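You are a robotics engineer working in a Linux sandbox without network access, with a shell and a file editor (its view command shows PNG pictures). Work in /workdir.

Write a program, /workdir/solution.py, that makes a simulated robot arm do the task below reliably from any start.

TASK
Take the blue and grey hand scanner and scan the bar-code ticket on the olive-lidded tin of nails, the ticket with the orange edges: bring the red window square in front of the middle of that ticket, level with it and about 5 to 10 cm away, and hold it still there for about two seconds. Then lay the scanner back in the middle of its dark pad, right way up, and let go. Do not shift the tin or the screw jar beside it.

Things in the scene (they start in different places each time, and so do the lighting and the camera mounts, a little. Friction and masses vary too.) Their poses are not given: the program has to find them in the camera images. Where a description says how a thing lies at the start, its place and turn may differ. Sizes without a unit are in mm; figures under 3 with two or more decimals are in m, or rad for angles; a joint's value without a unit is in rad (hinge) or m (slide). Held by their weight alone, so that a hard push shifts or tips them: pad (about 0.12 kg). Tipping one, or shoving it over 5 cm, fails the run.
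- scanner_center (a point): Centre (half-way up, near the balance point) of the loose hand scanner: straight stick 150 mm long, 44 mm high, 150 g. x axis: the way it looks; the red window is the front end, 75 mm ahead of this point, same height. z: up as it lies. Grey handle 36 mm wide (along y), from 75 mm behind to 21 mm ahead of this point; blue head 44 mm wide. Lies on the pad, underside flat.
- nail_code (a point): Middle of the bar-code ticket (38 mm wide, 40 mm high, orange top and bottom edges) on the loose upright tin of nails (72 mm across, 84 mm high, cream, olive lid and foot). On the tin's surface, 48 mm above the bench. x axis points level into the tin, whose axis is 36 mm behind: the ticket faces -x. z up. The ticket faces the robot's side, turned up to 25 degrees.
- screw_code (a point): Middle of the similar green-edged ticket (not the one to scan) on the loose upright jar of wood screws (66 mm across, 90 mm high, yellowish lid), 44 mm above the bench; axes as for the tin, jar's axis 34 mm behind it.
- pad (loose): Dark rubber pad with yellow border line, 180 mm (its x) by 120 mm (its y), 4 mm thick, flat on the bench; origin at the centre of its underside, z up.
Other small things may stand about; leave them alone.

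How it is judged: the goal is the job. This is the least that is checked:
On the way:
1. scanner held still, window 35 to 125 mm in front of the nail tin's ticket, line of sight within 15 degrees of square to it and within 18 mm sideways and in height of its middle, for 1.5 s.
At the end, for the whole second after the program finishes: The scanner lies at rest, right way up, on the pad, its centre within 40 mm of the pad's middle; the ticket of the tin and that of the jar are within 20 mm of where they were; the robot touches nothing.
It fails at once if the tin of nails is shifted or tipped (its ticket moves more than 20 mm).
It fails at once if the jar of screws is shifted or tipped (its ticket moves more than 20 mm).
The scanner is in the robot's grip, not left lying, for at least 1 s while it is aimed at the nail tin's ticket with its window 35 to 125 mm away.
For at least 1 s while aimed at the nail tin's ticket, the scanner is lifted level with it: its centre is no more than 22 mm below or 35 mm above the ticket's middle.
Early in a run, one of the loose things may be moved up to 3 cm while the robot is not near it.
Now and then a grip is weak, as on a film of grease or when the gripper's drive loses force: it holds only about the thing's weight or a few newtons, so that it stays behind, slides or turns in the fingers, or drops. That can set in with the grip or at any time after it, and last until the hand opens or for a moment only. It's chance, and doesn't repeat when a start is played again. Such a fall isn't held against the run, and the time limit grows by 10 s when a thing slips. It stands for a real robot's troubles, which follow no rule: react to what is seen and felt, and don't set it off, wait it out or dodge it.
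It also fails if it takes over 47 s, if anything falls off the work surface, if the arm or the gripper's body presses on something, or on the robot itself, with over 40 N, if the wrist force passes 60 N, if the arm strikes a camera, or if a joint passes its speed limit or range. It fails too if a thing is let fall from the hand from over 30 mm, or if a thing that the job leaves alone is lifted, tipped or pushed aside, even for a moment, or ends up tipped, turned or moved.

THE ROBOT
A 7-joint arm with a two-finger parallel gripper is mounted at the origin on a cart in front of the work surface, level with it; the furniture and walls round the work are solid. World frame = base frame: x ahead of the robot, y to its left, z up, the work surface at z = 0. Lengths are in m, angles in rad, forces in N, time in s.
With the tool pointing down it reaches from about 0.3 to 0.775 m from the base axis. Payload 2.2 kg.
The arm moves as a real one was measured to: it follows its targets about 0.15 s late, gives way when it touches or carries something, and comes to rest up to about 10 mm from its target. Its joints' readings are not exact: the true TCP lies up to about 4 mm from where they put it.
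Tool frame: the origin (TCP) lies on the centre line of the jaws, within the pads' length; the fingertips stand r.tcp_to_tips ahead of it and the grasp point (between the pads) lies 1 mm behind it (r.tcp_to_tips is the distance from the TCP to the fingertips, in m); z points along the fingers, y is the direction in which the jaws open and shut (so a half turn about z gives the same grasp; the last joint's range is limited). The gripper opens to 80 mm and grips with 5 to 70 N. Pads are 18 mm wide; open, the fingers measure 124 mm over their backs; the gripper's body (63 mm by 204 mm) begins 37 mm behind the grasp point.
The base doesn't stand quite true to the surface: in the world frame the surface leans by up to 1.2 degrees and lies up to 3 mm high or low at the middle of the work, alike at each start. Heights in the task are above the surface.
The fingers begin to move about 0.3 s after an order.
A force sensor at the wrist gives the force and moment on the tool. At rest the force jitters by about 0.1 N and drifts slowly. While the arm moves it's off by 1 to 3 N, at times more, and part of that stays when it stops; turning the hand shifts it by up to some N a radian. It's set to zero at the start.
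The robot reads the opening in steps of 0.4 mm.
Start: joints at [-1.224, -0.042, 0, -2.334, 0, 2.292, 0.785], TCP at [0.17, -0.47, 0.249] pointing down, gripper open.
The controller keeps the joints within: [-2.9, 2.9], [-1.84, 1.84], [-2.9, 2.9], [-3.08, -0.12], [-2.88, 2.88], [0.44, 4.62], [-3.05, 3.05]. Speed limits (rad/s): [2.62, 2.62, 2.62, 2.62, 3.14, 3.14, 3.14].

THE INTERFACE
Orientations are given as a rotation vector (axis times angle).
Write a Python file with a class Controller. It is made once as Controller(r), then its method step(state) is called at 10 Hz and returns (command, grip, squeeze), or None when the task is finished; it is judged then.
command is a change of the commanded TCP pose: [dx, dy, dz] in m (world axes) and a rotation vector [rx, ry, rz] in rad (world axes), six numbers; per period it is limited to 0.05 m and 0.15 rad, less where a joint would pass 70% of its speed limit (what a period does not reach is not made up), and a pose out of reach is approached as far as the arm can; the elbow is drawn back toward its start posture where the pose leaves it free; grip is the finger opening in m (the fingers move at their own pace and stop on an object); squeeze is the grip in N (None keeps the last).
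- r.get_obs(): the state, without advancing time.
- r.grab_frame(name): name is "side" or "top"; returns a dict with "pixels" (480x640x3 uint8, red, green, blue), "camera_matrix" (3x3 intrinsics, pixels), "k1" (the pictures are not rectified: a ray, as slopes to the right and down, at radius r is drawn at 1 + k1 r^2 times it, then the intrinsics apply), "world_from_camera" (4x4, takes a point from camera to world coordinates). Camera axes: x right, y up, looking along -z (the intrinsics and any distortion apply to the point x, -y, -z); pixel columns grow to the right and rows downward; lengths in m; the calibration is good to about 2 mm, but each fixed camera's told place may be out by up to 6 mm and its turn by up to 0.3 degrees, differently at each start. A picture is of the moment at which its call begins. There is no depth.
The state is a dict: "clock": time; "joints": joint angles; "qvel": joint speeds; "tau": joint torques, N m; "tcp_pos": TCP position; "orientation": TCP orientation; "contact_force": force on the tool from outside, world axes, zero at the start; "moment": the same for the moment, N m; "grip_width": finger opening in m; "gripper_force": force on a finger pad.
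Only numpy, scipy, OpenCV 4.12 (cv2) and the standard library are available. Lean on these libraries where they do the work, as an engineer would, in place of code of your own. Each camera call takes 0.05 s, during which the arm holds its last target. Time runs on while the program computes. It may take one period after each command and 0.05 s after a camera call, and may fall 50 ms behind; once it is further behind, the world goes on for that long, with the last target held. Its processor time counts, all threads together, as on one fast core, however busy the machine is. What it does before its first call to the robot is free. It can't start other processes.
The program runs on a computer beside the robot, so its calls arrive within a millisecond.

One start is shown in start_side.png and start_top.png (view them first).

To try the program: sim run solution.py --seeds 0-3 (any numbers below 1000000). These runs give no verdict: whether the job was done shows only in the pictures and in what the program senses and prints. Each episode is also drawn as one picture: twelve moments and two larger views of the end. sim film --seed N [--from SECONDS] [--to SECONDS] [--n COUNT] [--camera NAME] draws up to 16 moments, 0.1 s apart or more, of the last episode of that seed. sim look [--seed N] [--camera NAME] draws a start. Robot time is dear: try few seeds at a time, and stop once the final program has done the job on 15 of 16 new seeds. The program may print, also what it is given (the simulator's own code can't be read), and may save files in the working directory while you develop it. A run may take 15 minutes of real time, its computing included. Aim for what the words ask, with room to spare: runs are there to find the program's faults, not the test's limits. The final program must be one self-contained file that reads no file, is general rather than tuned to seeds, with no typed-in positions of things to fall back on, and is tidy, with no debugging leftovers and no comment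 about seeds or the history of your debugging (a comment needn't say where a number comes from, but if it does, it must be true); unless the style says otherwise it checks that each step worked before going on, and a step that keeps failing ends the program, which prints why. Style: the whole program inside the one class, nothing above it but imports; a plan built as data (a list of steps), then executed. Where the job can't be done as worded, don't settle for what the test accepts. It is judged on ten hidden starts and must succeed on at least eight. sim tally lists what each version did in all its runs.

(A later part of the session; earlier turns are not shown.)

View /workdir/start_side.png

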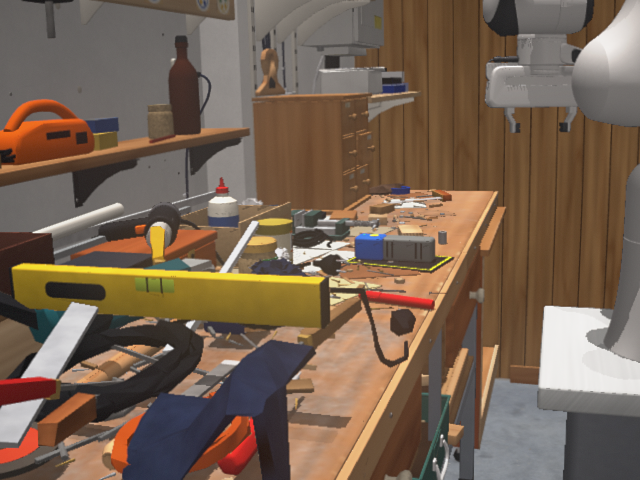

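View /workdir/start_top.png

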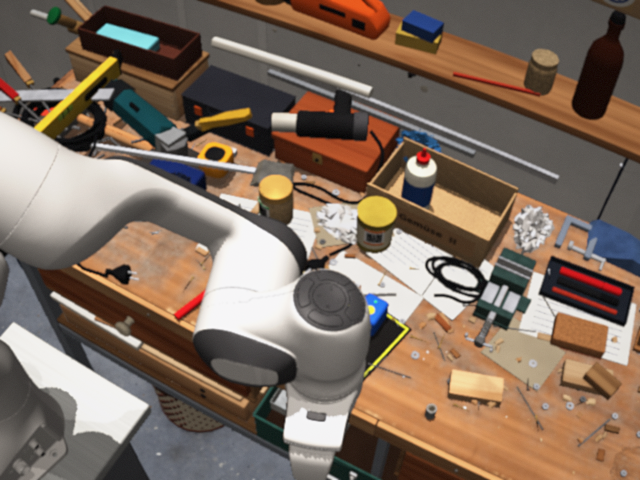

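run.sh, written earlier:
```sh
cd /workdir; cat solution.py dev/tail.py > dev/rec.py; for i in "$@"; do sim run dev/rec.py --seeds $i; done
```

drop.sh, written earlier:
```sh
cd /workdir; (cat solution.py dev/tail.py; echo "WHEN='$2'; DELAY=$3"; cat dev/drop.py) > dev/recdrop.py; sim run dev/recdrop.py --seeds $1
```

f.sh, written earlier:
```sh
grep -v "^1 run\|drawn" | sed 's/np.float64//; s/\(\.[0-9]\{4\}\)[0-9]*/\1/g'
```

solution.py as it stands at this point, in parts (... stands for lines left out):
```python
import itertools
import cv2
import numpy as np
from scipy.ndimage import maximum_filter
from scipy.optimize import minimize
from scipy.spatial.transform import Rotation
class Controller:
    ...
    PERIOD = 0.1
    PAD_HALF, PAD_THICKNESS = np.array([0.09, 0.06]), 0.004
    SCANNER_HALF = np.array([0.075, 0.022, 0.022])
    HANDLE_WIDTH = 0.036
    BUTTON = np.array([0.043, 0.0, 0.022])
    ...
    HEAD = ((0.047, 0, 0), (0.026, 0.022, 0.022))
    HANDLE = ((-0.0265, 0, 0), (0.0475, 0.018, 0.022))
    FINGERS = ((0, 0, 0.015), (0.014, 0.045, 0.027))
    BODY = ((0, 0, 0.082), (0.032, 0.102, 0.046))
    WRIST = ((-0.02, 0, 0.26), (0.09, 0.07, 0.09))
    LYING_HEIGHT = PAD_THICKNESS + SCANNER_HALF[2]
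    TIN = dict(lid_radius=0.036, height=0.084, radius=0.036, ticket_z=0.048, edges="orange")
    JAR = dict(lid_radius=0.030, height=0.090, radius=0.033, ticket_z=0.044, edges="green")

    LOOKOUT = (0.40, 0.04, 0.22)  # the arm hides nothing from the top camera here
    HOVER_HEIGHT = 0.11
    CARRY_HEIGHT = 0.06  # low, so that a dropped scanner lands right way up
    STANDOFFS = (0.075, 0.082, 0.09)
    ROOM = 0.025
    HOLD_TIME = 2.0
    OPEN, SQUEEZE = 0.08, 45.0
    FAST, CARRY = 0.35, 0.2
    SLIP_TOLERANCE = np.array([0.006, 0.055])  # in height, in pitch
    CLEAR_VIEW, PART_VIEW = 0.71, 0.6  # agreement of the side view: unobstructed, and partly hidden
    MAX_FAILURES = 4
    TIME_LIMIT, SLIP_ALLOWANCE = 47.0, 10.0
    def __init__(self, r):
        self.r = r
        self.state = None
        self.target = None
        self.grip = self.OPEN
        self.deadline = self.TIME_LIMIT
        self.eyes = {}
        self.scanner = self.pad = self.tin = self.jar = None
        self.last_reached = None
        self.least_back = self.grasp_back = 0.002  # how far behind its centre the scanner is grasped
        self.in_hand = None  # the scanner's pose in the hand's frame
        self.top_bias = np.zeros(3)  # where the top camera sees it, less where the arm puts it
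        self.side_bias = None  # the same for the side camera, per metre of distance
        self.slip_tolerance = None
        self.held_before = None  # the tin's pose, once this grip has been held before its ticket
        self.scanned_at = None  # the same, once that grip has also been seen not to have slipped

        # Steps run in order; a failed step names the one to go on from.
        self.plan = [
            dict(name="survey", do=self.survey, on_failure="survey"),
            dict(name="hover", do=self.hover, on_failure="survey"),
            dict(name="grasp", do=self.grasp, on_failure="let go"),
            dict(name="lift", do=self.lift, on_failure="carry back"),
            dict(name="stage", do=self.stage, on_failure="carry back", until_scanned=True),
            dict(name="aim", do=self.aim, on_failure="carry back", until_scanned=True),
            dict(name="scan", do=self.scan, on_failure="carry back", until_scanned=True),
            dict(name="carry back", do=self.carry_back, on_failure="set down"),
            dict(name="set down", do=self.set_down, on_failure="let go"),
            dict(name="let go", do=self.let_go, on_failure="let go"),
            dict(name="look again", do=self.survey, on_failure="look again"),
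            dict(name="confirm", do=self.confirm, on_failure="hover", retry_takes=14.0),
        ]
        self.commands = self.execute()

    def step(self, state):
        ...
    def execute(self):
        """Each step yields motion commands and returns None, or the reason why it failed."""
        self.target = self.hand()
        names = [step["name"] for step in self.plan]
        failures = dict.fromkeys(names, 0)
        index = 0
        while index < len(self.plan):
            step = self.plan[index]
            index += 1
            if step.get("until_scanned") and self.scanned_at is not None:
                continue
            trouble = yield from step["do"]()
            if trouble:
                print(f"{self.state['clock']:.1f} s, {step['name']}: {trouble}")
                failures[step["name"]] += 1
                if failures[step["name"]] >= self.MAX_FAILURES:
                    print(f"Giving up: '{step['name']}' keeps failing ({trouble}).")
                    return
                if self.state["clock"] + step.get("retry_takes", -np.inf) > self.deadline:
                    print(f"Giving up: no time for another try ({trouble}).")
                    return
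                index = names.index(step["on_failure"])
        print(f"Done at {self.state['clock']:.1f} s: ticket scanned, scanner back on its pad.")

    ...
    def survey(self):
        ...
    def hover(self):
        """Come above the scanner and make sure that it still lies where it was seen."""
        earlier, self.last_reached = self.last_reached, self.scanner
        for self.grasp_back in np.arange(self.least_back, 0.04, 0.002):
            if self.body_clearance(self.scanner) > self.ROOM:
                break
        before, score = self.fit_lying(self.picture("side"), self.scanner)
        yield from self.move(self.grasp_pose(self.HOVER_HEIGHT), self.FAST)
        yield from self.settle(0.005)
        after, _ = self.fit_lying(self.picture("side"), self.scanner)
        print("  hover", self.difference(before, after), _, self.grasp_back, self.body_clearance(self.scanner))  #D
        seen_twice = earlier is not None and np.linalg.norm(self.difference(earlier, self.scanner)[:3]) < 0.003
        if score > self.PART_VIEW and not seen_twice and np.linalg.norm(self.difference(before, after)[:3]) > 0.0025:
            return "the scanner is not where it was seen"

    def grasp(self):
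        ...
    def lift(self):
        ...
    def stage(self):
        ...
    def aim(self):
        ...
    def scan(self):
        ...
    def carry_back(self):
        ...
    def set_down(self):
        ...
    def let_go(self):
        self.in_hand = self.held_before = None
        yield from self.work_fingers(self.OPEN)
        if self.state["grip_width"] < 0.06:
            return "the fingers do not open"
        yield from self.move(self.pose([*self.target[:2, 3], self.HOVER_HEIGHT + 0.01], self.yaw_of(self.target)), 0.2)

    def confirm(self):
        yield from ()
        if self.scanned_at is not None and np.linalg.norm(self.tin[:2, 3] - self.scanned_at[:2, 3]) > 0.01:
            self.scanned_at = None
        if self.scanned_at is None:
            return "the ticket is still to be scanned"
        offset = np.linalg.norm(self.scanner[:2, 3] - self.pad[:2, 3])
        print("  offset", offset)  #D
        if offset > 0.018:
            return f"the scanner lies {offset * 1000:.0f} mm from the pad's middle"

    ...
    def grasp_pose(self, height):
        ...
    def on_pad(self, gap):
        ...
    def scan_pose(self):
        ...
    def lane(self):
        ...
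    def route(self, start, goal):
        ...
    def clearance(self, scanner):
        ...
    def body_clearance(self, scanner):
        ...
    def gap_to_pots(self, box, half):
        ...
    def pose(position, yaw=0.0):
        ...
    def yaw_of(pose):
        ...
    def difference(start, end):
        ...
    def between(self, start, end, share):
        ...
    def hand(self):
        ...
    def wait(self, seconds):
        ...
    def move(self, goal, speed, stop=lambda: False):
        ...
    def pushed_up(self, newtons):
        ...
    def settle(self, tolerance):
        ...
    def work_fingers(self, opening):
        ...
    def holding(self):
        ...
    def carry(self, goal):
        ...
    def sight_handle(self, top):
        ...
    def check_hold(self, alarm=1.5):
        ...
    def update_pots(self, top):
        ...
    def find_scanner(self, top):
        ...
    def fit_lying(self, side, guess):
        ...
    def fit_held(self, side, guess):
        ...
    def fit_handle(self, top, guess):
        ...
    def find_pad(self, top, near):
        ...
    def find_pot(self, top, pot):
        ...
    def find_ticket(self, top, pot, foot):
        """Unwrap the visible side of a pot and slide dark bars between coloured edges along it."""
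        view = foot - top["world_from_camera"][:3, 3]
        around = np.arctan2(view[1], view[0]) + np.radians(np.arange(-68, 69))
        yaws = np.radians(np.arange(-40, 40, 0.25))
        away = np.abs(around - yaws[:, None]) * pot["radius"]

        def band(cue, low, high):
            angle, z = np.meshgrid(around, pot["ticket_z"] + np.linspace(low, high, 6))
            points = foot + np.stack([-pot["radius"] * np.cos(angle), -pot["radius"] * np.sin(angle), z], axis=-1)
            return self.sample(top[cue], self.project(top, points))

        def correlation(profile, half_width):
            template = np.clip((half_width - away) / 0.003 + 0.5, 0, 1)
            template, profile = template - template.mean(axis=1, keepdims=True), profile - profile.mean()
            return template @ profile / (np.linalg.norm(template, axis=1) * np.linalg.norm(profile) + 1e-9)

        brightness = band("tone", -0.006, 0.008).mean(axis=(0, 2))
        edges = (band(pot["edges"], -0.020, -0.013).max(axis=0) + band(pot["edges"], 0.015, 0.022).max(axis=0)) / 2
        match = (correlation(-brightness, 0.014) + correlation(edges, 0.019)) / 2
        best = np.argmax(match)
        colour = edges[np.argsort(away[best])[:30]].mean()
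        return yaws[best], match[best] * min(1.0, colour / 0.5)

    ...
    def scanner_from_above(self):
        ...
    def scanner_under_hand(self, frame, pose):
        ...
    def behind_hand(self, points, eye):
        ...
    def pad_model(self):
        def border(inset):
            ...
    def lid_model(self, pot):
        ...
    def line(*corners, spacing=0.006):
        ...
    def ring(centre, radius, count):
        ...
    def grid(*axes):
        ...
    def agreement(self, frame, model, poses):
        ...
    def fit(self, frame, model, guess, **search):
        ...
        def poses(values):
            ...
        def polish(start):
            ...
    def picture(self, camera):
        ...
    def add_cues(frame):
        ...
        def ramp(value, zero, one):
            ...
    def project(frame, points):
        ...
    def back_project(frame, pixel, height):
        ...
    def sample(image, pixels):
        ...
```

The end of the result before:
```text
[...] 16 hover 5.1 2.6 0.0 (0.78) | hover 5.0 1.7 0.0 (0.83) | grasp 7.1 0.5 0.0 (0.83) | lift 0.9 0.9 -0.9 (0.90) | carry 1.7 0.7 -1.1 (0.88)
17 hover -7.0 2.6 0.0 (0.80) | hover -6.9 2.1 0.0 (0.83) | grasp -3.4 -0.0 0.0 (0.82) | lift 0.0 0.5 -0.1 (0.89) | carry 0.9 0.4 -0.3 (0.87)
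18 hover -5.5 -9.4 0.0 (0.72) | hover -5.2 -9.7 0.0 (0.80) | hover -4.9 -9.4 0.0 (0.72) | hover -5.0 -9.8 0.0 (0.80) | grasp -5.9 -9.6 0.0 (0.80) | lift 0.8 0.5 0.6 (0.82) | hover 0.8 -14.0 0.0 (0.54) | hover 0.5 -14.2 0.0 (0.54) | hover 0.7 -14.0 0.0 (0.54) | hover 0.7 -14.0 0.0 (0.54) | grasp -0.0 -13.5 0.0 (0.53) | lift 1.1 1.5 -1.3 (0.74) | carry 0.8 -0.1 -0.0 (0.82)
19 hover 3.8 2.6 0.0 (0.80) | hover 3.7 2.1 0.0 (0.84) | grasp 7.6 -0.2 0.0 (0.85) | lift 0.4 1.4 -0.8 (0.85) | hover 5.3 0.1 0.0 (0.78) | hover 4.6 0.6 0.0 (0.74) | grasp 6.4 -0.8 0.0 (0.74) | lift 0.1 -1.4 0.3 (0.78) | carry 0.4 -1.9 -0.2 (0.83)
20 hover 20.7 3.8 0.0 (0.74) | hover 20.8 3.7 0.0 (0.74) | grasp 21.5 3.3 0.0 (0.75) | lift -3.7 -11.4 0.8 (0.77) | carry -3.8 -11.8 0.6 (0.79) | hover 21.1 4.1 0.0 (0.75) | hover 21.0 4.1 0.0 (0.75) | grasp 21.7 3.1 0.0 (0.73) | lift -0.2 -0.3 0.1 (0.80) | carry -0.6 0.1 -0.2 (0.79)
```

```bash
cd /workdir; python3 - <<'E'
s=open('solution.py').read()
def rep(a,b):
    global s
    assert s.count(a)==1,a
    s=s.replace(a,b)
rep('''    def confirm(self):
        yield from ()
''','''    def confirm(self):
        """Judge the last survey: the tin is where it was scanned and the scanner is mid-pad."""
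        yield from self.wait(self.PERIOD)
''')
rep("        self.eyes = {}\n","        self.eyes = {}  # the cameras' positions\n")
rep("self.last_reached = None\n","self.last_reached = None  # the scanner's pose when the hand last came for it\n")
rep('''        for self.grasp_back in np.arange(self.least_back, 0.04, 0.002):
            if''','''        for back in np.arange(self.least_back, 0.04, 0.002):
            self.grasp_back = back
            if''')
rep("self.grasp_back = 0.002  # how far behind its centre the scanner is grasped","self.grasp_back = 0.002  # how far behind its centre it is grasped")
rep('''        """Come above the scanner and make sure that it still lies where it was seen."""''','''        """Choose a grasp with room for the gripper, come above it, and see that the scanner has not moved."""''')
rep("    ROOM = 0.025\n","    ROOM = 0.025  # gap to keep from the tin and the jar (the \"pots\")\n")
rep("    STANDOFFS = (0.075, 0.082, 0.09)\n","    STANDOFFS = (0.075, 0.082, 0.09)  # window to ticket, in order of preference\n")
rep('''                if self.state["clock"] + step.get("retry_takes", -np.inf) > self.deadline:''','''                if "retry_takes" in step and self.state["clock"] + step["retry_takes"] > self.deadline:''')
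rep('''        view = foot - top["world_from_camera"][:3, 3]''','''        view = foot - self.eyes["top"]''')
open('dev/debug_solution.py','w').write(s)
open('solution.py','w').write(''.join(l for l in s.splitlines(True) if not l.rstrip().endswith('#D')))
E
sed -i 's/cat solution.py/cat dev\/debug_solution.py/' dev/run.sh dev/drop.sh; sed -n 1,440p solution.py
```

```bash
cd /workdir; sim run solution.py --seeds 100-107
```

```text
import itertools

import cv2
import numpy as np
from scipy.ndimage import maximum_filter
from scipy.optimize import minimize
from scipy.spatial.transform import Rotation


class Controller:
    """Scan the nail tin's ticket with the hand scanner, then lay the scanner back on its pad.

    Poses are 4x4 matrices in the world frame. The hand's pose is the tool frame turned over,
    so that, like the scanner's, it has x ahead and z up.
    """

    PERIOD = 0.1

    PAD_HALF, PAD_THICKNESS = np.array([0.09, 0.06]), 0.004
    SCANNER_HALF = np.array([0.075, 0.022, 0.022])
    HANDLE_WIDTH = 0.036
    BUTTON = np.array([0.043, 0.0, 0.022])
    # Boxes as (centre, half sizes): two in the scanner's frame, three in the hand's.
    HEAD = ((0.047, 0, 0), (0.026, 0.022, 0.022))
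    HANDLE = ((-0.0265, 0, 0), (0.0475, 0.018, 0.022))
    FINGERS = ((0, 0, 0.015), (0.014, 0.045, 0.027))
    BODY = ((0, 0, 0.082), (0.032, 0.102, 0.046))
    WRIST = ((-0.02, 0, 0.26), (0.09, 0.07, 0.09))
    LYING_HEIGHT = PAD_THICKNESS + SCANNER_HALF[2]
    TIN = dict(lid_radius=0.036, height=0.084, radius=0.036, ticket_z=0.048, edges="orange")
    JAR = dict(lid_radius=0.030, height=0.090, radius=0.033, ticket_z=0.044, edges="green")

    LOOKOUT = (0.40, 0.04, 0.22)  # the arm hides nothing from the top camera here
    HOVER_HEIGHT = 0.11
    CARRY_HEIGHT = 0.06  # low, so that a dropped scanner lands right way up
    STANDOFFS = (0.075, 0.082, 0.09)  # window to ticket, in order of preference
    ROOM = 0.025  # gap to keep from the tin and the jar (the "pots")
    HOLD_TIME = 2.0
    OPEN, SQUEEZE = 0.08, 45.0
    FAST, CARRY = 0.35, 0.2
    SLIP_TOLERANCE = np.array([0.006, 0.055])  # in height, in pitch
    CLEAR_VIEW, PART_VIEW = 0.71, 0.6  # agreement of the side view: unobstructed, and partly hidden
    MAX_FAILURES = 4
    TIME_LIMIT, SLIP_ALLOWANCE = 47.0, 10.0

    def __init__(self, r):
        self.r = r
        self.state = None
        self.target = None
        self.grip = self.OPEN
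        self.deadline = self.TIME_LIMIT
        self.eyes = {}  # the cameras' positions
        self.scanner = self.pad = self.tin = self.jar = None
        self.last_reached = None  # the scanner's pose when the hand last came for it
        self.least_back = self.grasp_back = 0.002  # how far behind its centre it is grasped
        self.in_hand = None  # the scanner's pose in the hand's frame
        self.top_bias = np.zeros(3)  # where the top camera sees it, less where the arm puts it
        self.side_bias = None  # the same for the side camera, per metre of distance
        self.slip_tolerance = None
        self.held_before = None  # the tin's pose, once this grip has been held before its ticket
        self.scanned_at = None  # the same, once that grip has also been seen not to have slipped

        # Steps run in order; a failed step names the one to go on from.
        self.plan = [
            dict(name="survey", do=self.survey, on_failure="survey"),
            dict(name="hover", do=self.hover, on_failure="survey"),
            dict(name="grasp", do=self.grasp, on_failure="let go"),
            dict(name="lift", do=self.lift, on_failure="carry back"),
            dict(name="stage", do=self.stage, on_failure="carry back", until_scanned=True),
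            dict(name="aim", do=self.aim, on_failure="carry back", until_scanned=True),
            dict(name="scan", do=self.scan, on_failure="carry back", until_scanned=True),
            dict(name="carry back", do=self.carry_back, on_failure="set down"),
            dict(name="set down", do=self.set_down, on_failure="let go"),
            dict(name="let go", do=self.let_go, on_failure="let go"),
            dict(name="look again", do=self.survey, on_failure="look again"),
            dict(name="confirm", do=self.confirm, on_failure="hover", retry_takes=14.0),
        ]
        self.commands = self.execute()

    def step(self, state):
        self.state = state
        command = next(self.commands, None)
        return None if command is None else (command, self.grip, self.SQUEEZE)

    def execute(self):
        """Each step yields motion commands and returns None, or the reason why it failed."""
        self.target = self.hand()
        names = [step["name"] for step in self.plan]
        failures = dict.fromkeys(names, 0)
        index = 0
        while index < len(self.plan):
            step = self.plan[index]
            index += 1
            if step.get("until_scanned") and self.scanned_at is not None:
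                continue
            trouble = yield from step["do"]()
            if trouble:
                print(f"{self.state['clock']:.1f} s, {step['name']}: {trouble}")
                failures[step["name"]] += 1
                if failures[step["name"]] >= self.MAX_FAILURES:
                    print(f"Giving up: '{step['name']}' keeps failing ({trouble}).")
                    return
                if "retry_takes" in step and self.state["clock"] + step["retry_takes"] > self.deadline:
                    print(f"Giving up: no time for another try ({trouble}).")
                    return
                index = names.index(step["on_failure"])
        print(f"Done at {self.state['clock']:.1f} s: ticket scanned, scanner back on its pad.")

    # ------------------------------------------------------------------ steps

    def survey(self):
        """With the arm out of the way, find the scanner, the pad, the tin and the jar."""
        yield from self.move(self.pose(self.LOOKOUT), self.FAST)
        top = self.picture("top")
        scanner, score = self.find_scanner(top)
        if score < 0.6:
            return "no scanner lying right way up in sight"
        near = self.pose([*scanner[:2, 3], 0], self.yaw_of(scanner)) if self.pad is None else self.pad
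        pad, score = self.find_pad(top, near)
        if score < 0.6:
            return "pad not found"
        if np.any(np.abs(np.linalg.solve(pad, scanner[:, 3])[:2]) > self.PAD_HALF):
            # On the bare bench it lies lower, so further along the camera's ray.
            ray = scanner[:3, 3] - self.eyes["top"]
            scanner[:3, 3] -= ray * self.PAD_THICKNESS / ray[2]
        self.scanner, self.pad = scanner, pad
        return self.update_pots(top)

    def hover(self):
        """Choose a grasp with room for the gripper, come above it, and see that the scanner has not moved."""
        earlier, self.last_reached = self.last_reached, self.scanner
        for back in np.arange(self.least_back, 0.04, 0.002):
            self.grasp_back = back
            if self.body_clearance(self.scanner) > self.ROOM:
                break
        before, score = self.fit_lying(self.picture("side"), self.scanner)
        yield from self.move(self.grasp_pose(self.HOVER_HEIGHT), self.FAST)
        yield from self.settle(0.005)
        after, _ = self.fit_lying(self.picture("side"), self.scanner)
        seen_twice = earlier is not None and np.linalg.norm(self.difference(earlier, self.scanner)[:3]) < 0.003
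        if score > self.PART_VIEW and not seen_twice and np.linalg.norm(self.difference(before, after)[:3]) > 0.0025:
            return "the scanner is not where it was seen"

    def grasp(self):
        if not (yield from self.move(self.grasp_pose(self.scanner[2, 3]), 0.1, stop=self.pushed_up(8))):
            return "the fingers ran into something"
        yield from self.settle(0.003)
        yield from self.work_fingers(0.0)
        width = self.state["grip_width"]
        if abs(width - self.HANDLE_WIDTH) > 0.004:
            if width > self.HANDLE_WIDTH:
                self.least_back = min(self.grasp_back + 0.006, 0.03)  # away from the wider head
            return f"the fingers stopped at {width * 1000:.0f} mm, not on the handle"
        if self.state["gripper_force"] < 0.3 * self.SQUEEZE:
            return "the grip is weak"
        hand = self.hand()
        held = self.pose([*hand[:2, 3], self.scanner[2, 3]], self.yaw_of(hand)) @ self.pose([self.grasp_back, 0, 0])
        self.in_hand = np.linalg.solve(hand, held)
        seen, score = self.fit_lying(self.picture("side"), held)
        self.slip_tolerance = self.SLIP_TOLERANCE * [1.6, 1]  # when the last grip's bias has to serve
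        if self.side_bias is None or score > self.CLEAR_VIEW:
            self.slip_tolerance = self.SLIP_TOLERANCE
            self.side_bias = (seen[:3, 3] - held[:3, 3]) / np.linalg.norm(held[:3, 3] - self.eyes["side"])

    def lift(self):
        raised = self.pose([0, 0, self.CARRY_HEIGHT - self.scanner[2, 3]]) @ self.target
        yield from self.move(raised, self.CARRY)
        yield from self.wait(0.3)
        return self.check_hold(alarm=1.0)

    def stage(self):
        """Stop short of the pots, beside the top camera's line to the tin, and look at the tin afresh."""
        lane = self.lane()
        ray = self.tin[:3, 3] - self.eyes["top"]
        beside = self.tin[1, 3] + (lane - self.tin[0, 3]) * ray[1] / ray[0] + 0.19
        yield from self.carry(self.pose([lane, beside, self.CARRY_HEIGHT]))
        yield from self.wait(0.3)
        trouble = self.check_hold()
        if trouble:
            return trouble
        top = self.picture("top")
        self.sight_handle(top)
        pad, score = self.find_pad(top, self.pad)
        if score > 0.6:
            self.pad = pad
        return self.update_pots(top)

    def aim(self):
        """Bring the window square before the ticket, correcting by sight."""
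        goal = self.scan_pose()
        for _ in range(3):
            yield from self.carry(goal)
            yield from self.settle(0.003)
            trouble = self.check_hold()
            if trouble:
                return trouble
            self.sight_handle(self.picture("top"))
            error = self.difference(self.pose(self.top_bias) @ self.hand() @ self.in_hand, goal)
            miss = np.linalg.norm(error[:3])
            if miss < 0.004:
                return None
        if miss > 0.008:
            return f"the scanner stays {miss * 1000:.0f} mm from its place before the ticket"

    def scan(self):
        start, place = self.state["clock"], self.hand()
        while self.state["clock"] - start < self.HOLD_TIME:
            yield from self.wait(0.4)
            trouble = self.check_hold()
            if trouble:
                return trouble
        if np.linalg.norm(self.difference(place, self.hand())[:3]) > 0.008:
            return "the hand did not keep still"
        self.held_before = self.tin
        return self.check_hold()

    def carry_back(self):
        if self.holding():
            yield from self.carry(self.on_pad(self.CARRY_HEIGHT - self.LYING_HEIGHT))
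            yield from self.wait(0.2)
            return self.check_hold(alarm=1.0)

    def set_down(self):
        """Centre the scanner just above the pad, then lower it until the pad is felt."""
        if self.holding():
            yield from self.carry(self.on_pad(0.014))
            yield from self.settle(0.005)
        if self.holding():
            below = self.pose([0, 0, -0.04]) @ self.target
            if (yield from self.move(below, 0.022, stop=self.pushed_up(3.5))):
                return "the pad was not felt"

    def let_go(self):
        self.in_hand = self.held_before = None
        yield from self.work_fingers(self.OPEN)
        if self.state["grip_width"] < 0.06:
            return "the fingers do not open"
        yield from self.move(self.pose([*self.target[:2, 3], self.HOVER_HEIGHT + 0.01], self.yaw_of(self.target)), 0.2)

    def confirm(self):
        """Judge the last survey: the tin is where it was scanned and the scanner is mid-pad."""
        yield from self.wait(self.PERIOD)
        if self.scanned_at is not None and np.linalg.norm(self.tin[:2, 3] - self.scanned_at[:2, 3]) > 0.01:
            self.scanned_at = None
        if self.scanned_at is None:
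            return "the ticket is still to be scanned"
        offset = np.linalg.norm(self.scanner[:2, 3] - self.pad[:2, 3])
        if offset > 0.018:
            return f"the scanner lies {offset * 1000:.0f} mm from the pad's middle"

    # ------------------------------------------------------------------ geometry of the job

    def grasp_pose(self, height):
        return self.pose([*self.scanner[:2, 3], height], self.yaw_of(self.scanner)) @ self.pose([-self.grasp_back, 0, 0])

    def on_pad(self, gap):
        """Over the pad's middle, turned no more than it takes to keep clear of the pots."""
        poses = [self.pad @ self.pose([0, 0, self.LYING_HEIGHT + gap], yaw) for yaw in (0, 0.1, -0.1, 0.2, -0.2, 0.3, -0.3)]
        return max(poses, key=lambda pose: min(self.clearance(pose), self.ROOM))

    def scan_pose(self):
        """Square to the ticket, further back only if it takes that to keep clear of the jar."""
        reach = self.TIN["radius"] + self.SCANNER_HALF[0]
        poses = [self.tin @ self.pose([-reach - standoff, 0, self.TIN["ticket_z"]]) for standoff in self.STANDOFFS]
        return max(poses, key=lambda pose: min(self.clearance(pose), self.ROOM))

    def lane(self):
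        """The x at which the scanner passes both pots with room to spare."""
        return min(self.tin[0, 3], self.jar[0, 3]) - 0.17

    def route(self, start, goal):
        """The scanner's way to a goal: straight, or round by the lane where that would pass close to a pot."""
        room = min(self.ROOM, self.clearance(start), self.clearance(goal)) - 0.002
        if all(self.clearance(self.between(start, goal, share)) > room for share in np.linspace(0, 1, 20)):
            return [goal]
        return [self.pose([self.lane(), end[1, 3], self.CARRY_HEIGHT], self.yaw_of(end)) for end in (start, goal)] + [goal]

    def clearance(self, scanner):
        return min(self.gap_to_pots(scanner, self.SCANNER_HALF), self.body_clearance(scanner))

    def body_clearance(self, scanner):
        """The gripper's wide body comes down below the pots' lids, so it needs room too."""
        return self.gap_to_pots(scanner @ self.pose([-self.grasp_back, 0, 0]), self.BODY[1])

    def gap_to_pots(self, box, half):
        """Gap in plan between a box and the nearer pot."""
        gaps = []
        for pose, pot in ((self.tin, self.TIN), (self.jar, self.JAR)):
            axis = np.linalg.solve(box, pose[:, 3])[:2]
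            gaps.append(np.linalg.norm(np.maximum(np.abs(axis) - half[:2], 0)) - pot["radius"])
        return min(gaps)

    @staticmethod
    def pose(position, yaw=0.0):
        pose = np.eye(4)
        pose[:3, :3] = Rotation.from_euler("z", yaw).as_matrix()
        pose[:3, 3] = position
        return pose

    @staticmethod
    def yaw_of(pose):
        return np.arctan2(pose[1, 0], pose[0, 0])

    @staticmethod
    def difference(start, end):
        """Shift and rotation vector, in world axes, from one pose to another."""
        turn = Rotation.from_matrix(end[:3, :3] @ start[:3, :3].T)
        return np.r_[end[:3, 3] - start[:3, 3], turn.as_rotvec()]

    def between(self, start, end, share):
        change = share * self.difference(start, end)
        pose = self.pose(start[:3, 3] + change[:3])
        pose[:3, :3] = Rotation.from_rotvec(change[3:]).as_matrix() @ start[:3, :3]
        return pose

    # ------------------------------------------------------------------ arm and gripper

    def hand(self):
        pose = self.pose(self.state["tcp_pos"])
        pose[:3, :3] = Rotation.from_rotvec(self.state["orientation"]).as_matrix() * [1, -1, -1]
        return pose

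    def wait(self, seconds):
        for _ in range(round(seconds / self.PERIOD)):
            yield np.zeros(6)

    def move(self, goal, speed, stop=lambda: False):
        """Smooth straight move of the hand at about this mean speed; False if it was stopped."""
        start = self.target
        change = self.difference(start, goal)
        duration = max(np.linalg.norm(change[:3]) / speed + 0.2, np.linalg.norm(change[3:]) / 0.7)
        for time in np.linspace(0, 1, int(np.ceil(duration / self.PERIOD)) + 1)[1:]:
            if stop():
                return False
            previous, self.target = self.target, self.between(start, goal, time * time * (3 - 2 * time))
            yield self.difference(previous, self.target)
        return True

    def pushed_up(self, newtons):
        """A stop condition: the upward force on the hand has grown this much from now."""
        level = self.state["contact_force"][2] + newtons
        return lambda: self.state["contact_force"][2] > level

    def settle(self, tolerance):
        """Trim the command until the measured hand rests at its target."""
        for _ in range(3):
            yield from self.wait(0.3)
            error = self.difference(self.hand(), self.target)
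            if np.linalg.norm(error[:3]) < tolerance and np.linalg.norm(error[3:]) < 0.02:
                return
            yield 0.8 * error
        yield from self.wait(0.3)

    def work_fingers(self, opening):
        self.grip = opening
        yield from self.wait(0.5)
        for _ in range(20):
            width = self.state["grip_width"]
            yield from self.wait(self.PERIOD)
            if abs(self.state["grip_width"] - width) < 0.0005:
                return

    # ------------------------------------------------------------------ the scanner in the hand

    def holding(self):
        return self.in_hand is not None and self.state["grip_width"] > self.HANDLE_WIDTH - 0.008

    def carry(self, goal):
        """Carry the scanner to a pose as the top camera sees it; stop if the fingers lose it."""
        bias = self.pose(self.top_bias)
        for waypoint in self.route(bias @ self.target @ self.in_hand, goal):
            hand = np.linalg.solve(bias, waypoint) @ np.linalg.inv(self.in_hand)
            yield from self.move(hand, self.CARRY, stop=lambda: not self.holding())

    def sight_handle(self, top):
        """Tie the top camera to the arm by the handle, which shows behind the hand."""
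        expected = self.hand() @ self.in_hand
        seen, score = self.fit_handle(top, expected)
        if score > 0.5 and abs(np.linalg.solve(expected, seen)[0, 3]) < 0.012:
            self.top_bias = np.r_[seen[:2, 3] - expected[:2, 3], 0]

    def check_hold(self, alarm=1.5):
        """Why the scanner is no longer held as it was, if so; alarm is in slip tolerances.

        Clutter may hide it from the side camera. A slip does not undo itself, so a scan counts
        once the scanner is next seen sitting in the hand as it was grasped.
        """
        self.state = self.r.get_obs()
        if not self.holding():
            self.deadline += self.SLIP_ALLOWANCE
            return "the scanner slipped out of the fingers"
        expected = self.hand() @ self.in_hand
        expected[:3, 3] += self.side_bias * np.linalg.norm(expected[:3, 3] - self.eyes["side"])
        seen, score = self.fit_held(self.picture("side"), expected)
        slip = np.linalg.solve(expected, seen)
        slip[0, 3] = 0  # its weight sinks or turns it, but does not slide it lengthwise
        size = np.max(np.abs([slip[2, 3], slip[0, 2]]) / self.slip_tolerance)
        risen = slip[2, 3] > 0.004  # not a slip, but clutter cutting off its underside
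        if size > alarm and score > self.CLEAR_VIEW and not risen:
            self.in_hand, self.held_before = self.in_hand @ slip, None
            self.deadline += self.SLIP_ALLOWANCE
            return "the scanner slipped in the fingers"
        if size < 1 and score > self.PART_VIEW and self.held_before is not None:
            self.scanned_at = self.held_before

    # ------------------------------------------------------------------ finding things

    def update_pots(self, top):
        tin, tin_score = self.find_pot(top, self.TIN)
        jar, jar_score = self.find_pot(top, self.JAR)
        if tin_score < 0.55:
            return "tin with the orange-edged ticket not found"
        self.tin = tin
        if jar_score > 0.15:
            self.jar = jar
        if self.jar is None:
            return "screw jar not found"

    def find_scanner(self, top):
        """Start from the yellow button on the blue head, then turn the model about it."""
        model = self.scanner_from_above()
        button = (top["yellow"] > 0.6) & (cv2.blur(top["blue"], (17, 17)) > 0.3)
        _, _, stats, centres = cv2.connectedComponentsWithStats(button.astype(np.uint8))
        found = []
        for centre in centres[1:][stats[1:, cv2.CC_STAT_AREA] > 25]:
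            point = self.back_project(top, centre, self.LYING_HEIGHT + self.BUTTON[2])
            turns = np.array([self.pose(point, yaw) for yaw in np.radians(np.arange(0, 360, 4))]) @ self.pose(-self.BUTTON)
            guess = turns[np.argmax(self.agreement(top, model, turns))]
            found.append(self.fit(top, model, guess, x=(0.004, 0.002), y=(0.004, 0.002), yaw=(0.06, 0.03)))
        return max(found, key=lambda match: match[1], default=(None, 0.0))

    def fit_lying(self, side, guess):
        return self.fit(side, self.scanner_under_hand(side, guess), guess, x=(0.028, 0.002), z=(0.021, 0.0015))

    def fit_held(self, side, guess):
        """The ways in which the scanner can slip between the fingers all show in the side camera."""
        model = self.scanner_under_hand(side, guess)
        return self.fit(side, model, guess, x=(0.021, 0.003), z=(0.0275, 0.0025), pitch=(0.48, 0.06))

    def fit_handle(self, top, guess):
```

```text
seed 100: ran (46.68 s, 2.27 s of it while the program computed)
  peaks (forces smoothed over 0.04 s; joint_speed as a share of its limit): {'wrist_N': 9.25, 'joint_speed': 0.35}
  printed:
    4.1 s, hover: the scanner is not where it was seen
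    20.6 s, carry back: the scanner slipped in the fingers
    26.3 s, confirm: the ticket is still to be scanned
    Done at 45.4 s: ticket scanned, scanner back on its pad.
seed 101: ran (22.26 s, 1.36 s of it while the program computed)
  peaks (forces smoothed over 0.04 s; joint_speed as a share of its limit): {'wrist_N': 7.26, 'joint_speed': 0.34}
  printed:
    Done at 21.0 s: ticket scanned, scanner back on its pad.
seed 102: ran (24.67 s, 1.27 s of it while the program computed)
  peaks (forces smoothed over 0.04 s; joint_speed as a share of its limit): {'wrist_N': 8.25, 'joint_speed': 0.43}
  printed:
    Done at 23.4 s: ticket scanned, scanner back on its pad.
seed 103: ran (26.41 s, 1.46 s of it while the program computed)
  peaks (forces smoothed over 0.04 s; joint_speed as a share of its limit): {'wrist_N': 7.32, 'joint_speed': 0.34}
  printed:
    4.5 s, hover: the scanner is not where it was seen
    Done at 25.1 s: ticket scanned, scanner back on its pad.
seed 104: ran (24.8 s, 1.2 s of it while the program computed)
  peaks (forces smoothed over 0.04 s; joint_speed as a share of its limit): {'wrist_N': 7.84, 'joint_speed': 0.37}
  printed:
    Done at 23.5 s: ticket scanned, scanner back on its pad.
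seed 105: ran (22.57 s, 1.17 s of it while the program computed)
  peaks (forces smoothed over 0.04 s; joint_speed as a share of its limit): {'wrist_N': 7.86, 'joint_speed': 0.34}
  printed:
    Done at 21.3 s: ticket scanned, scanner back on its pad.
seed 106: ran (21.74 s, 1.24 s of it while the program computed)
  peaks (forces smoothed over 0.04 s; joint_speed as a share of its limit): {'wrist_N': 8.8, 'joint_speed': 0.36}
  printed:
    Done at 20.4 s: ticket scanned, scanner back on its pad.
seed 107: ran (21.92 s, 1.23 s of it while the program computed)
  peaks (forces smoothed over 0.04 s; joint_speed as a share of its limit): {'wrist_N': 10.06, 'joint_speed': 0.34}
  printed:
    Done at 20.6 s: ticket scanned, scanner back on its pad.
seed 100 drawn, picture: /workdir/pics/film_34_100.png
seed 101 drawn, picture: /workdir/pics/film_34_101.png
seed 102 drawn, picture: /workdir/pics/film_34_102.png
seed 103 drawn, picture: /workdir/pics/film_34_103.png
seed 104 drawn, picture: /workdir/pics/film_34_104.png
seed 105 drawn, picture: /workdir/pics/film_34_105.png
seed 106 drawn, picture: /workdir/pics/film_34_106.png
seed 107 drawn, picture: /workdir/pics/film_34_107.png
8 run
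```

```bash
cd /workdir; sim film --seed 100 --from 0 --to 6 --n 6 --camera top; sim film --seed 103 --from 0 --to 6 --n 6 --camera top; sim film --seed 100 --from 14 --to 23 --n 9 --camera side
```

View /workdir/pics/film_34_100.png

```text
picture: /workdir/pics/part_1_100.png
picture: /workdir/pics/part_2_103.png
picture: /workdir/pics/part_3_100.png
```

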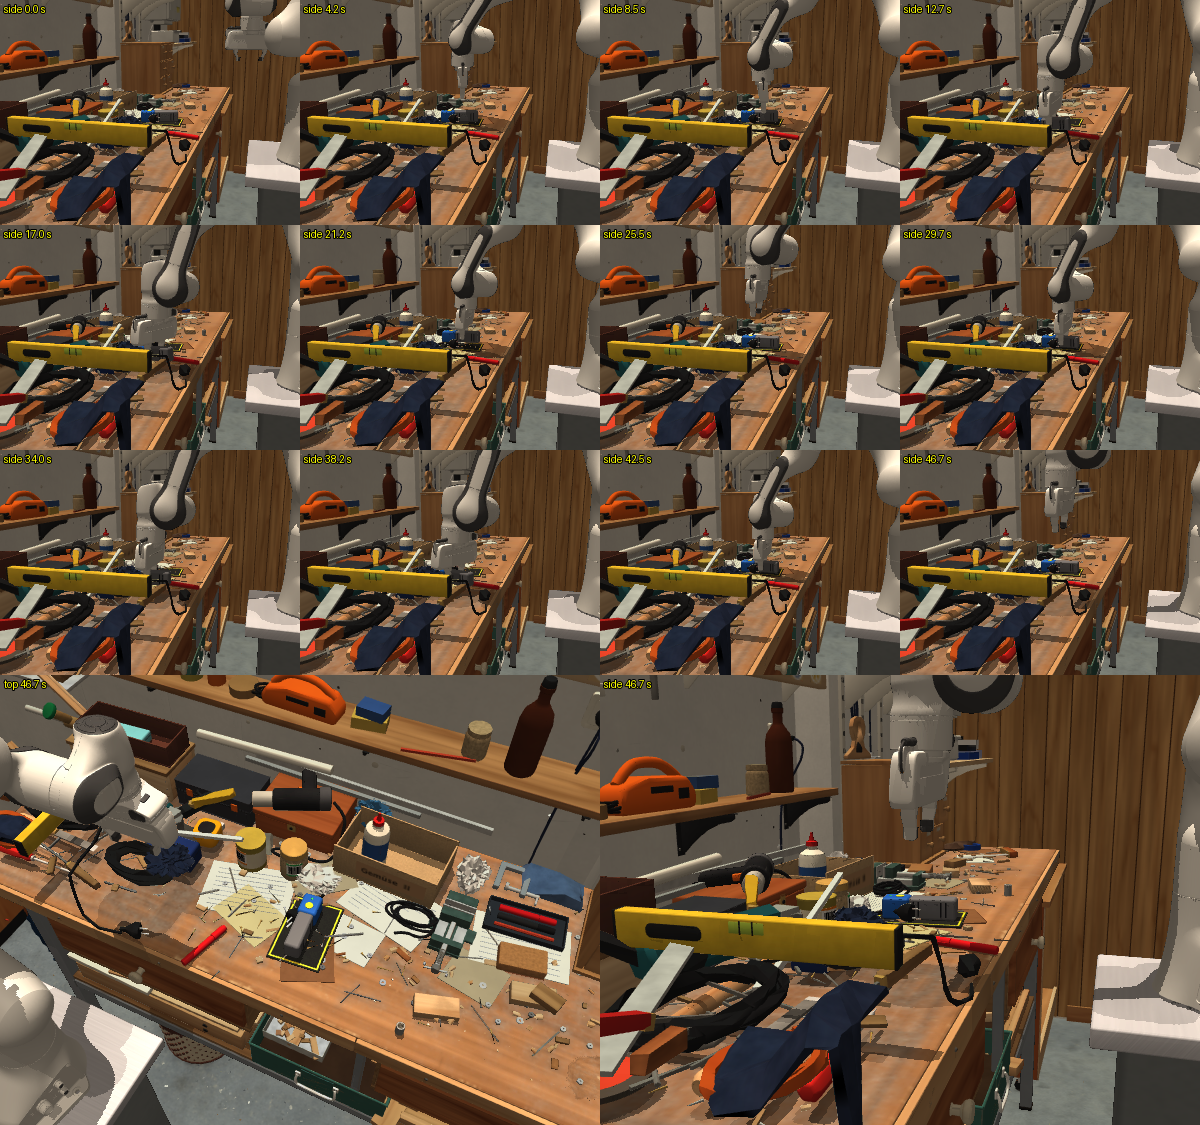

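View /workdir/pics/part_1_100.png

View /workdir/pics/part_2_103.png

View /workdir/pics/part_3_100.png

```bash
cd /workdir; bash dev/run.sh 100 | bash dev/f.sh
```

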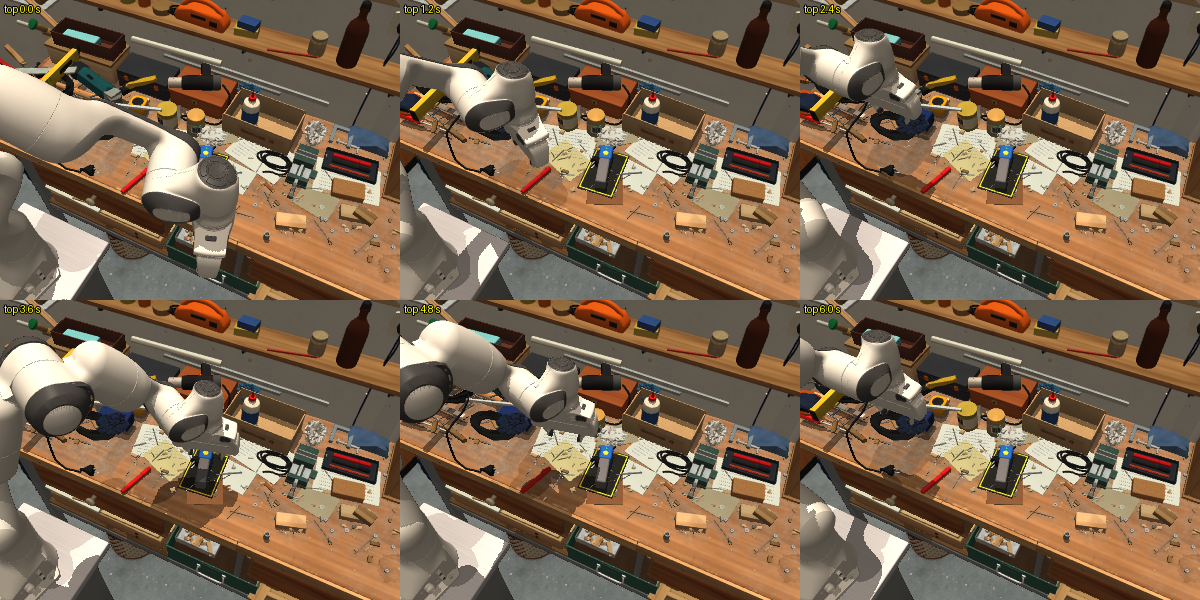

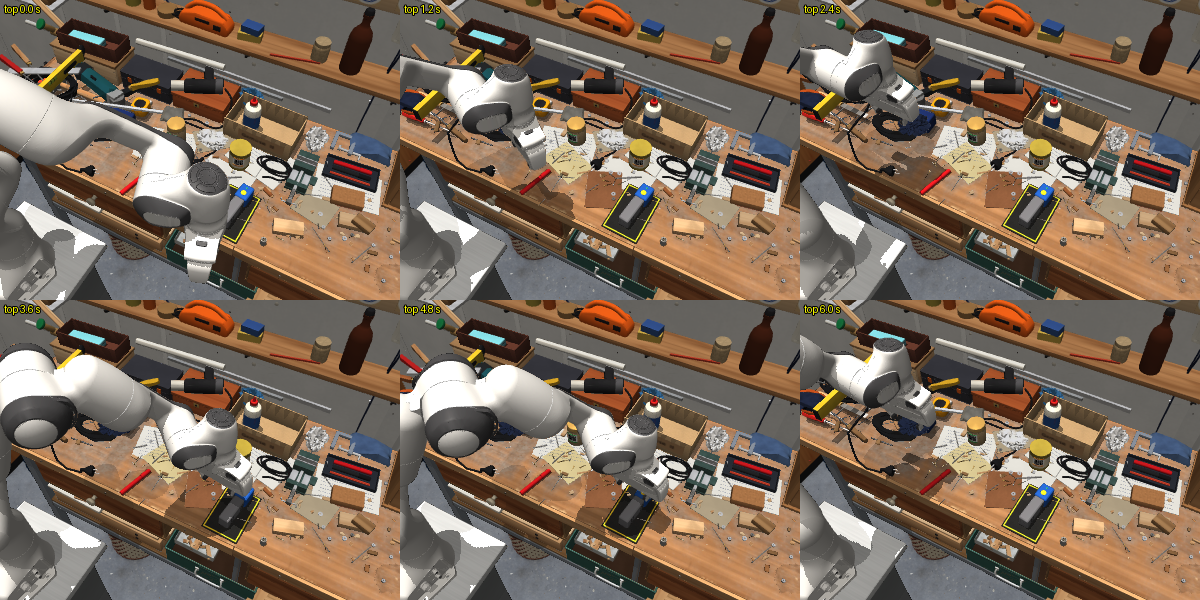

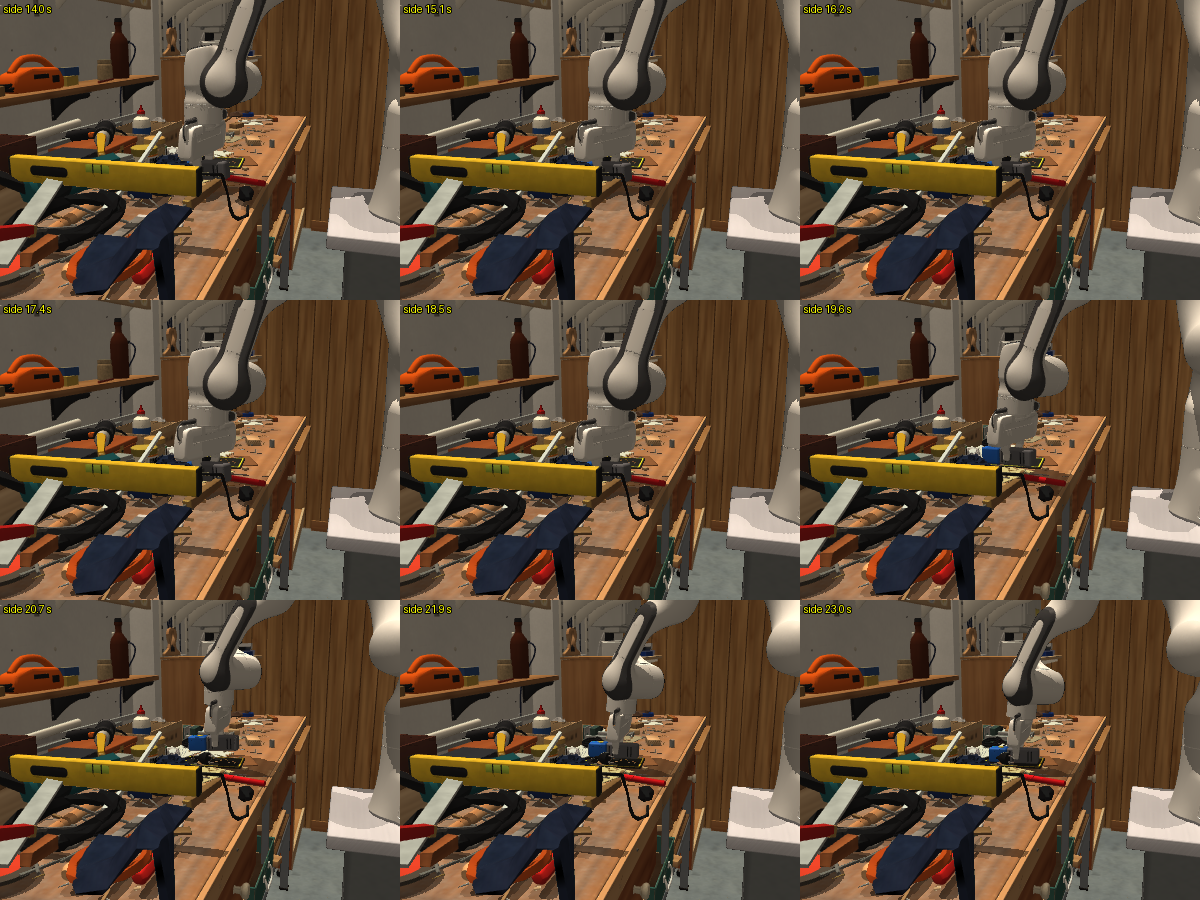

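```text
seed 100: ran (27.28 s, 1.43 s of it while the program computed)
  peaks (forces smoothed over 0.04 s; joint_speed as a share of its limit): {'wrist_N': 9.11, 'joint_speed': 0.35}
  printed:
      scanner 0.8810 (array([ 0.4953, -0.3104]), (16.4180))
      pad 0.7108 [ 0.4955 -0.3126]
      pots 1.8 [ 0.6236 -0.1082] -19.9999 0.77 [ 0.6386 -0.2119] 0.46
      hover [0.0001 0.     0.0078 0.     0.     0.    ] 0.7677 0.002 0.1022
    4.0 s, hover: the scanner is not where it was seen
      scanner 0.8813 (array([ 0.4952, -0.3104]), (16.4867))
      pad 0.7086 [ 0.4956 -0.3127]
      pots 5.4 [ 0.6236 -0.1083] -20.2500 0.77 [ 0.6388 -0.2118] 0.47
      hover [0.0002 0.0001 0.0078 0.     0.     0.    ] 0.7672 0.002 0.1026
      grasp [ 0.0093  0.0028 -0.0045] 0.7823 44.7334
      hold 11.1 [-0.0003  0.002 ] -0.4 0.86 44.7 0.0359
      hold 13.3 [ 0.0003 -0.0024] 7.5 0.53 44.7 0.0359
      handle [ 0.0048 -0.009 ] 0.5495
      pad 0.7645 [ 0.4948 -0.3129]
      pots 13.3 [ 0.6236 -0.1083] -19.9999 0.77 [ 0.6388 -0.2118] 0.46
      clear 0.0750 0.0684
      hold 14.8 [-0.0007  0.0242] -8.4 0.52 44.7 0.0359
      handle [ 0.0044 -0.0118] 0.6273
      error 14.8 [-0.0009  0.0035  0.0024  0.0009 -0.0022 -0.0003]
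      hold 16.0 [-0.0015  0.0249] -8.5 0.52 44.7 0.0359
      handle [ 0.0047 -0.0115] 0.6147
      error 16.0 [-0.0016  0.0004  0.0023  0.0004 -0.0011  0.0061]
      hold 16.6 [-0.0017  0.0253] -8.6 0.52 44.7 0.0359
      hold 17.1 [-0.0019  0.0271] -10.3 0.51 44.7 0.0359
      hold 17.7 [-0.0204  0.0259] -13.0 0.51 44.7 0.0359
      hold 18.2 [-0.002   0.0276] -10.2 0.51 44.7 0.0359
      drift [ 0.0001  0.0019 -0.      0.0011 -0.0004 -0.0029]
      hold 18.3 [-0.0019  0.0275] -10.2 0.51 44.7 0.0359
      hold 20.3 [-0.0007  0.0027] -0.1 0.85 44.7 0.0359
      scanner 0.8705 (array([ 0.4912, -0.3049]), (4.9335))
      pad 0.7136 [ 0.4949 -0.3128]
      pots 25.8 [ 0.6236 -0.1082] -19.9999 0.77 [ 0.6386 -0.2119] 0.44
      offset 0.0087
    Done at 26.0 s: ticket scanned, scanner back on its pad.
    rec 21
```

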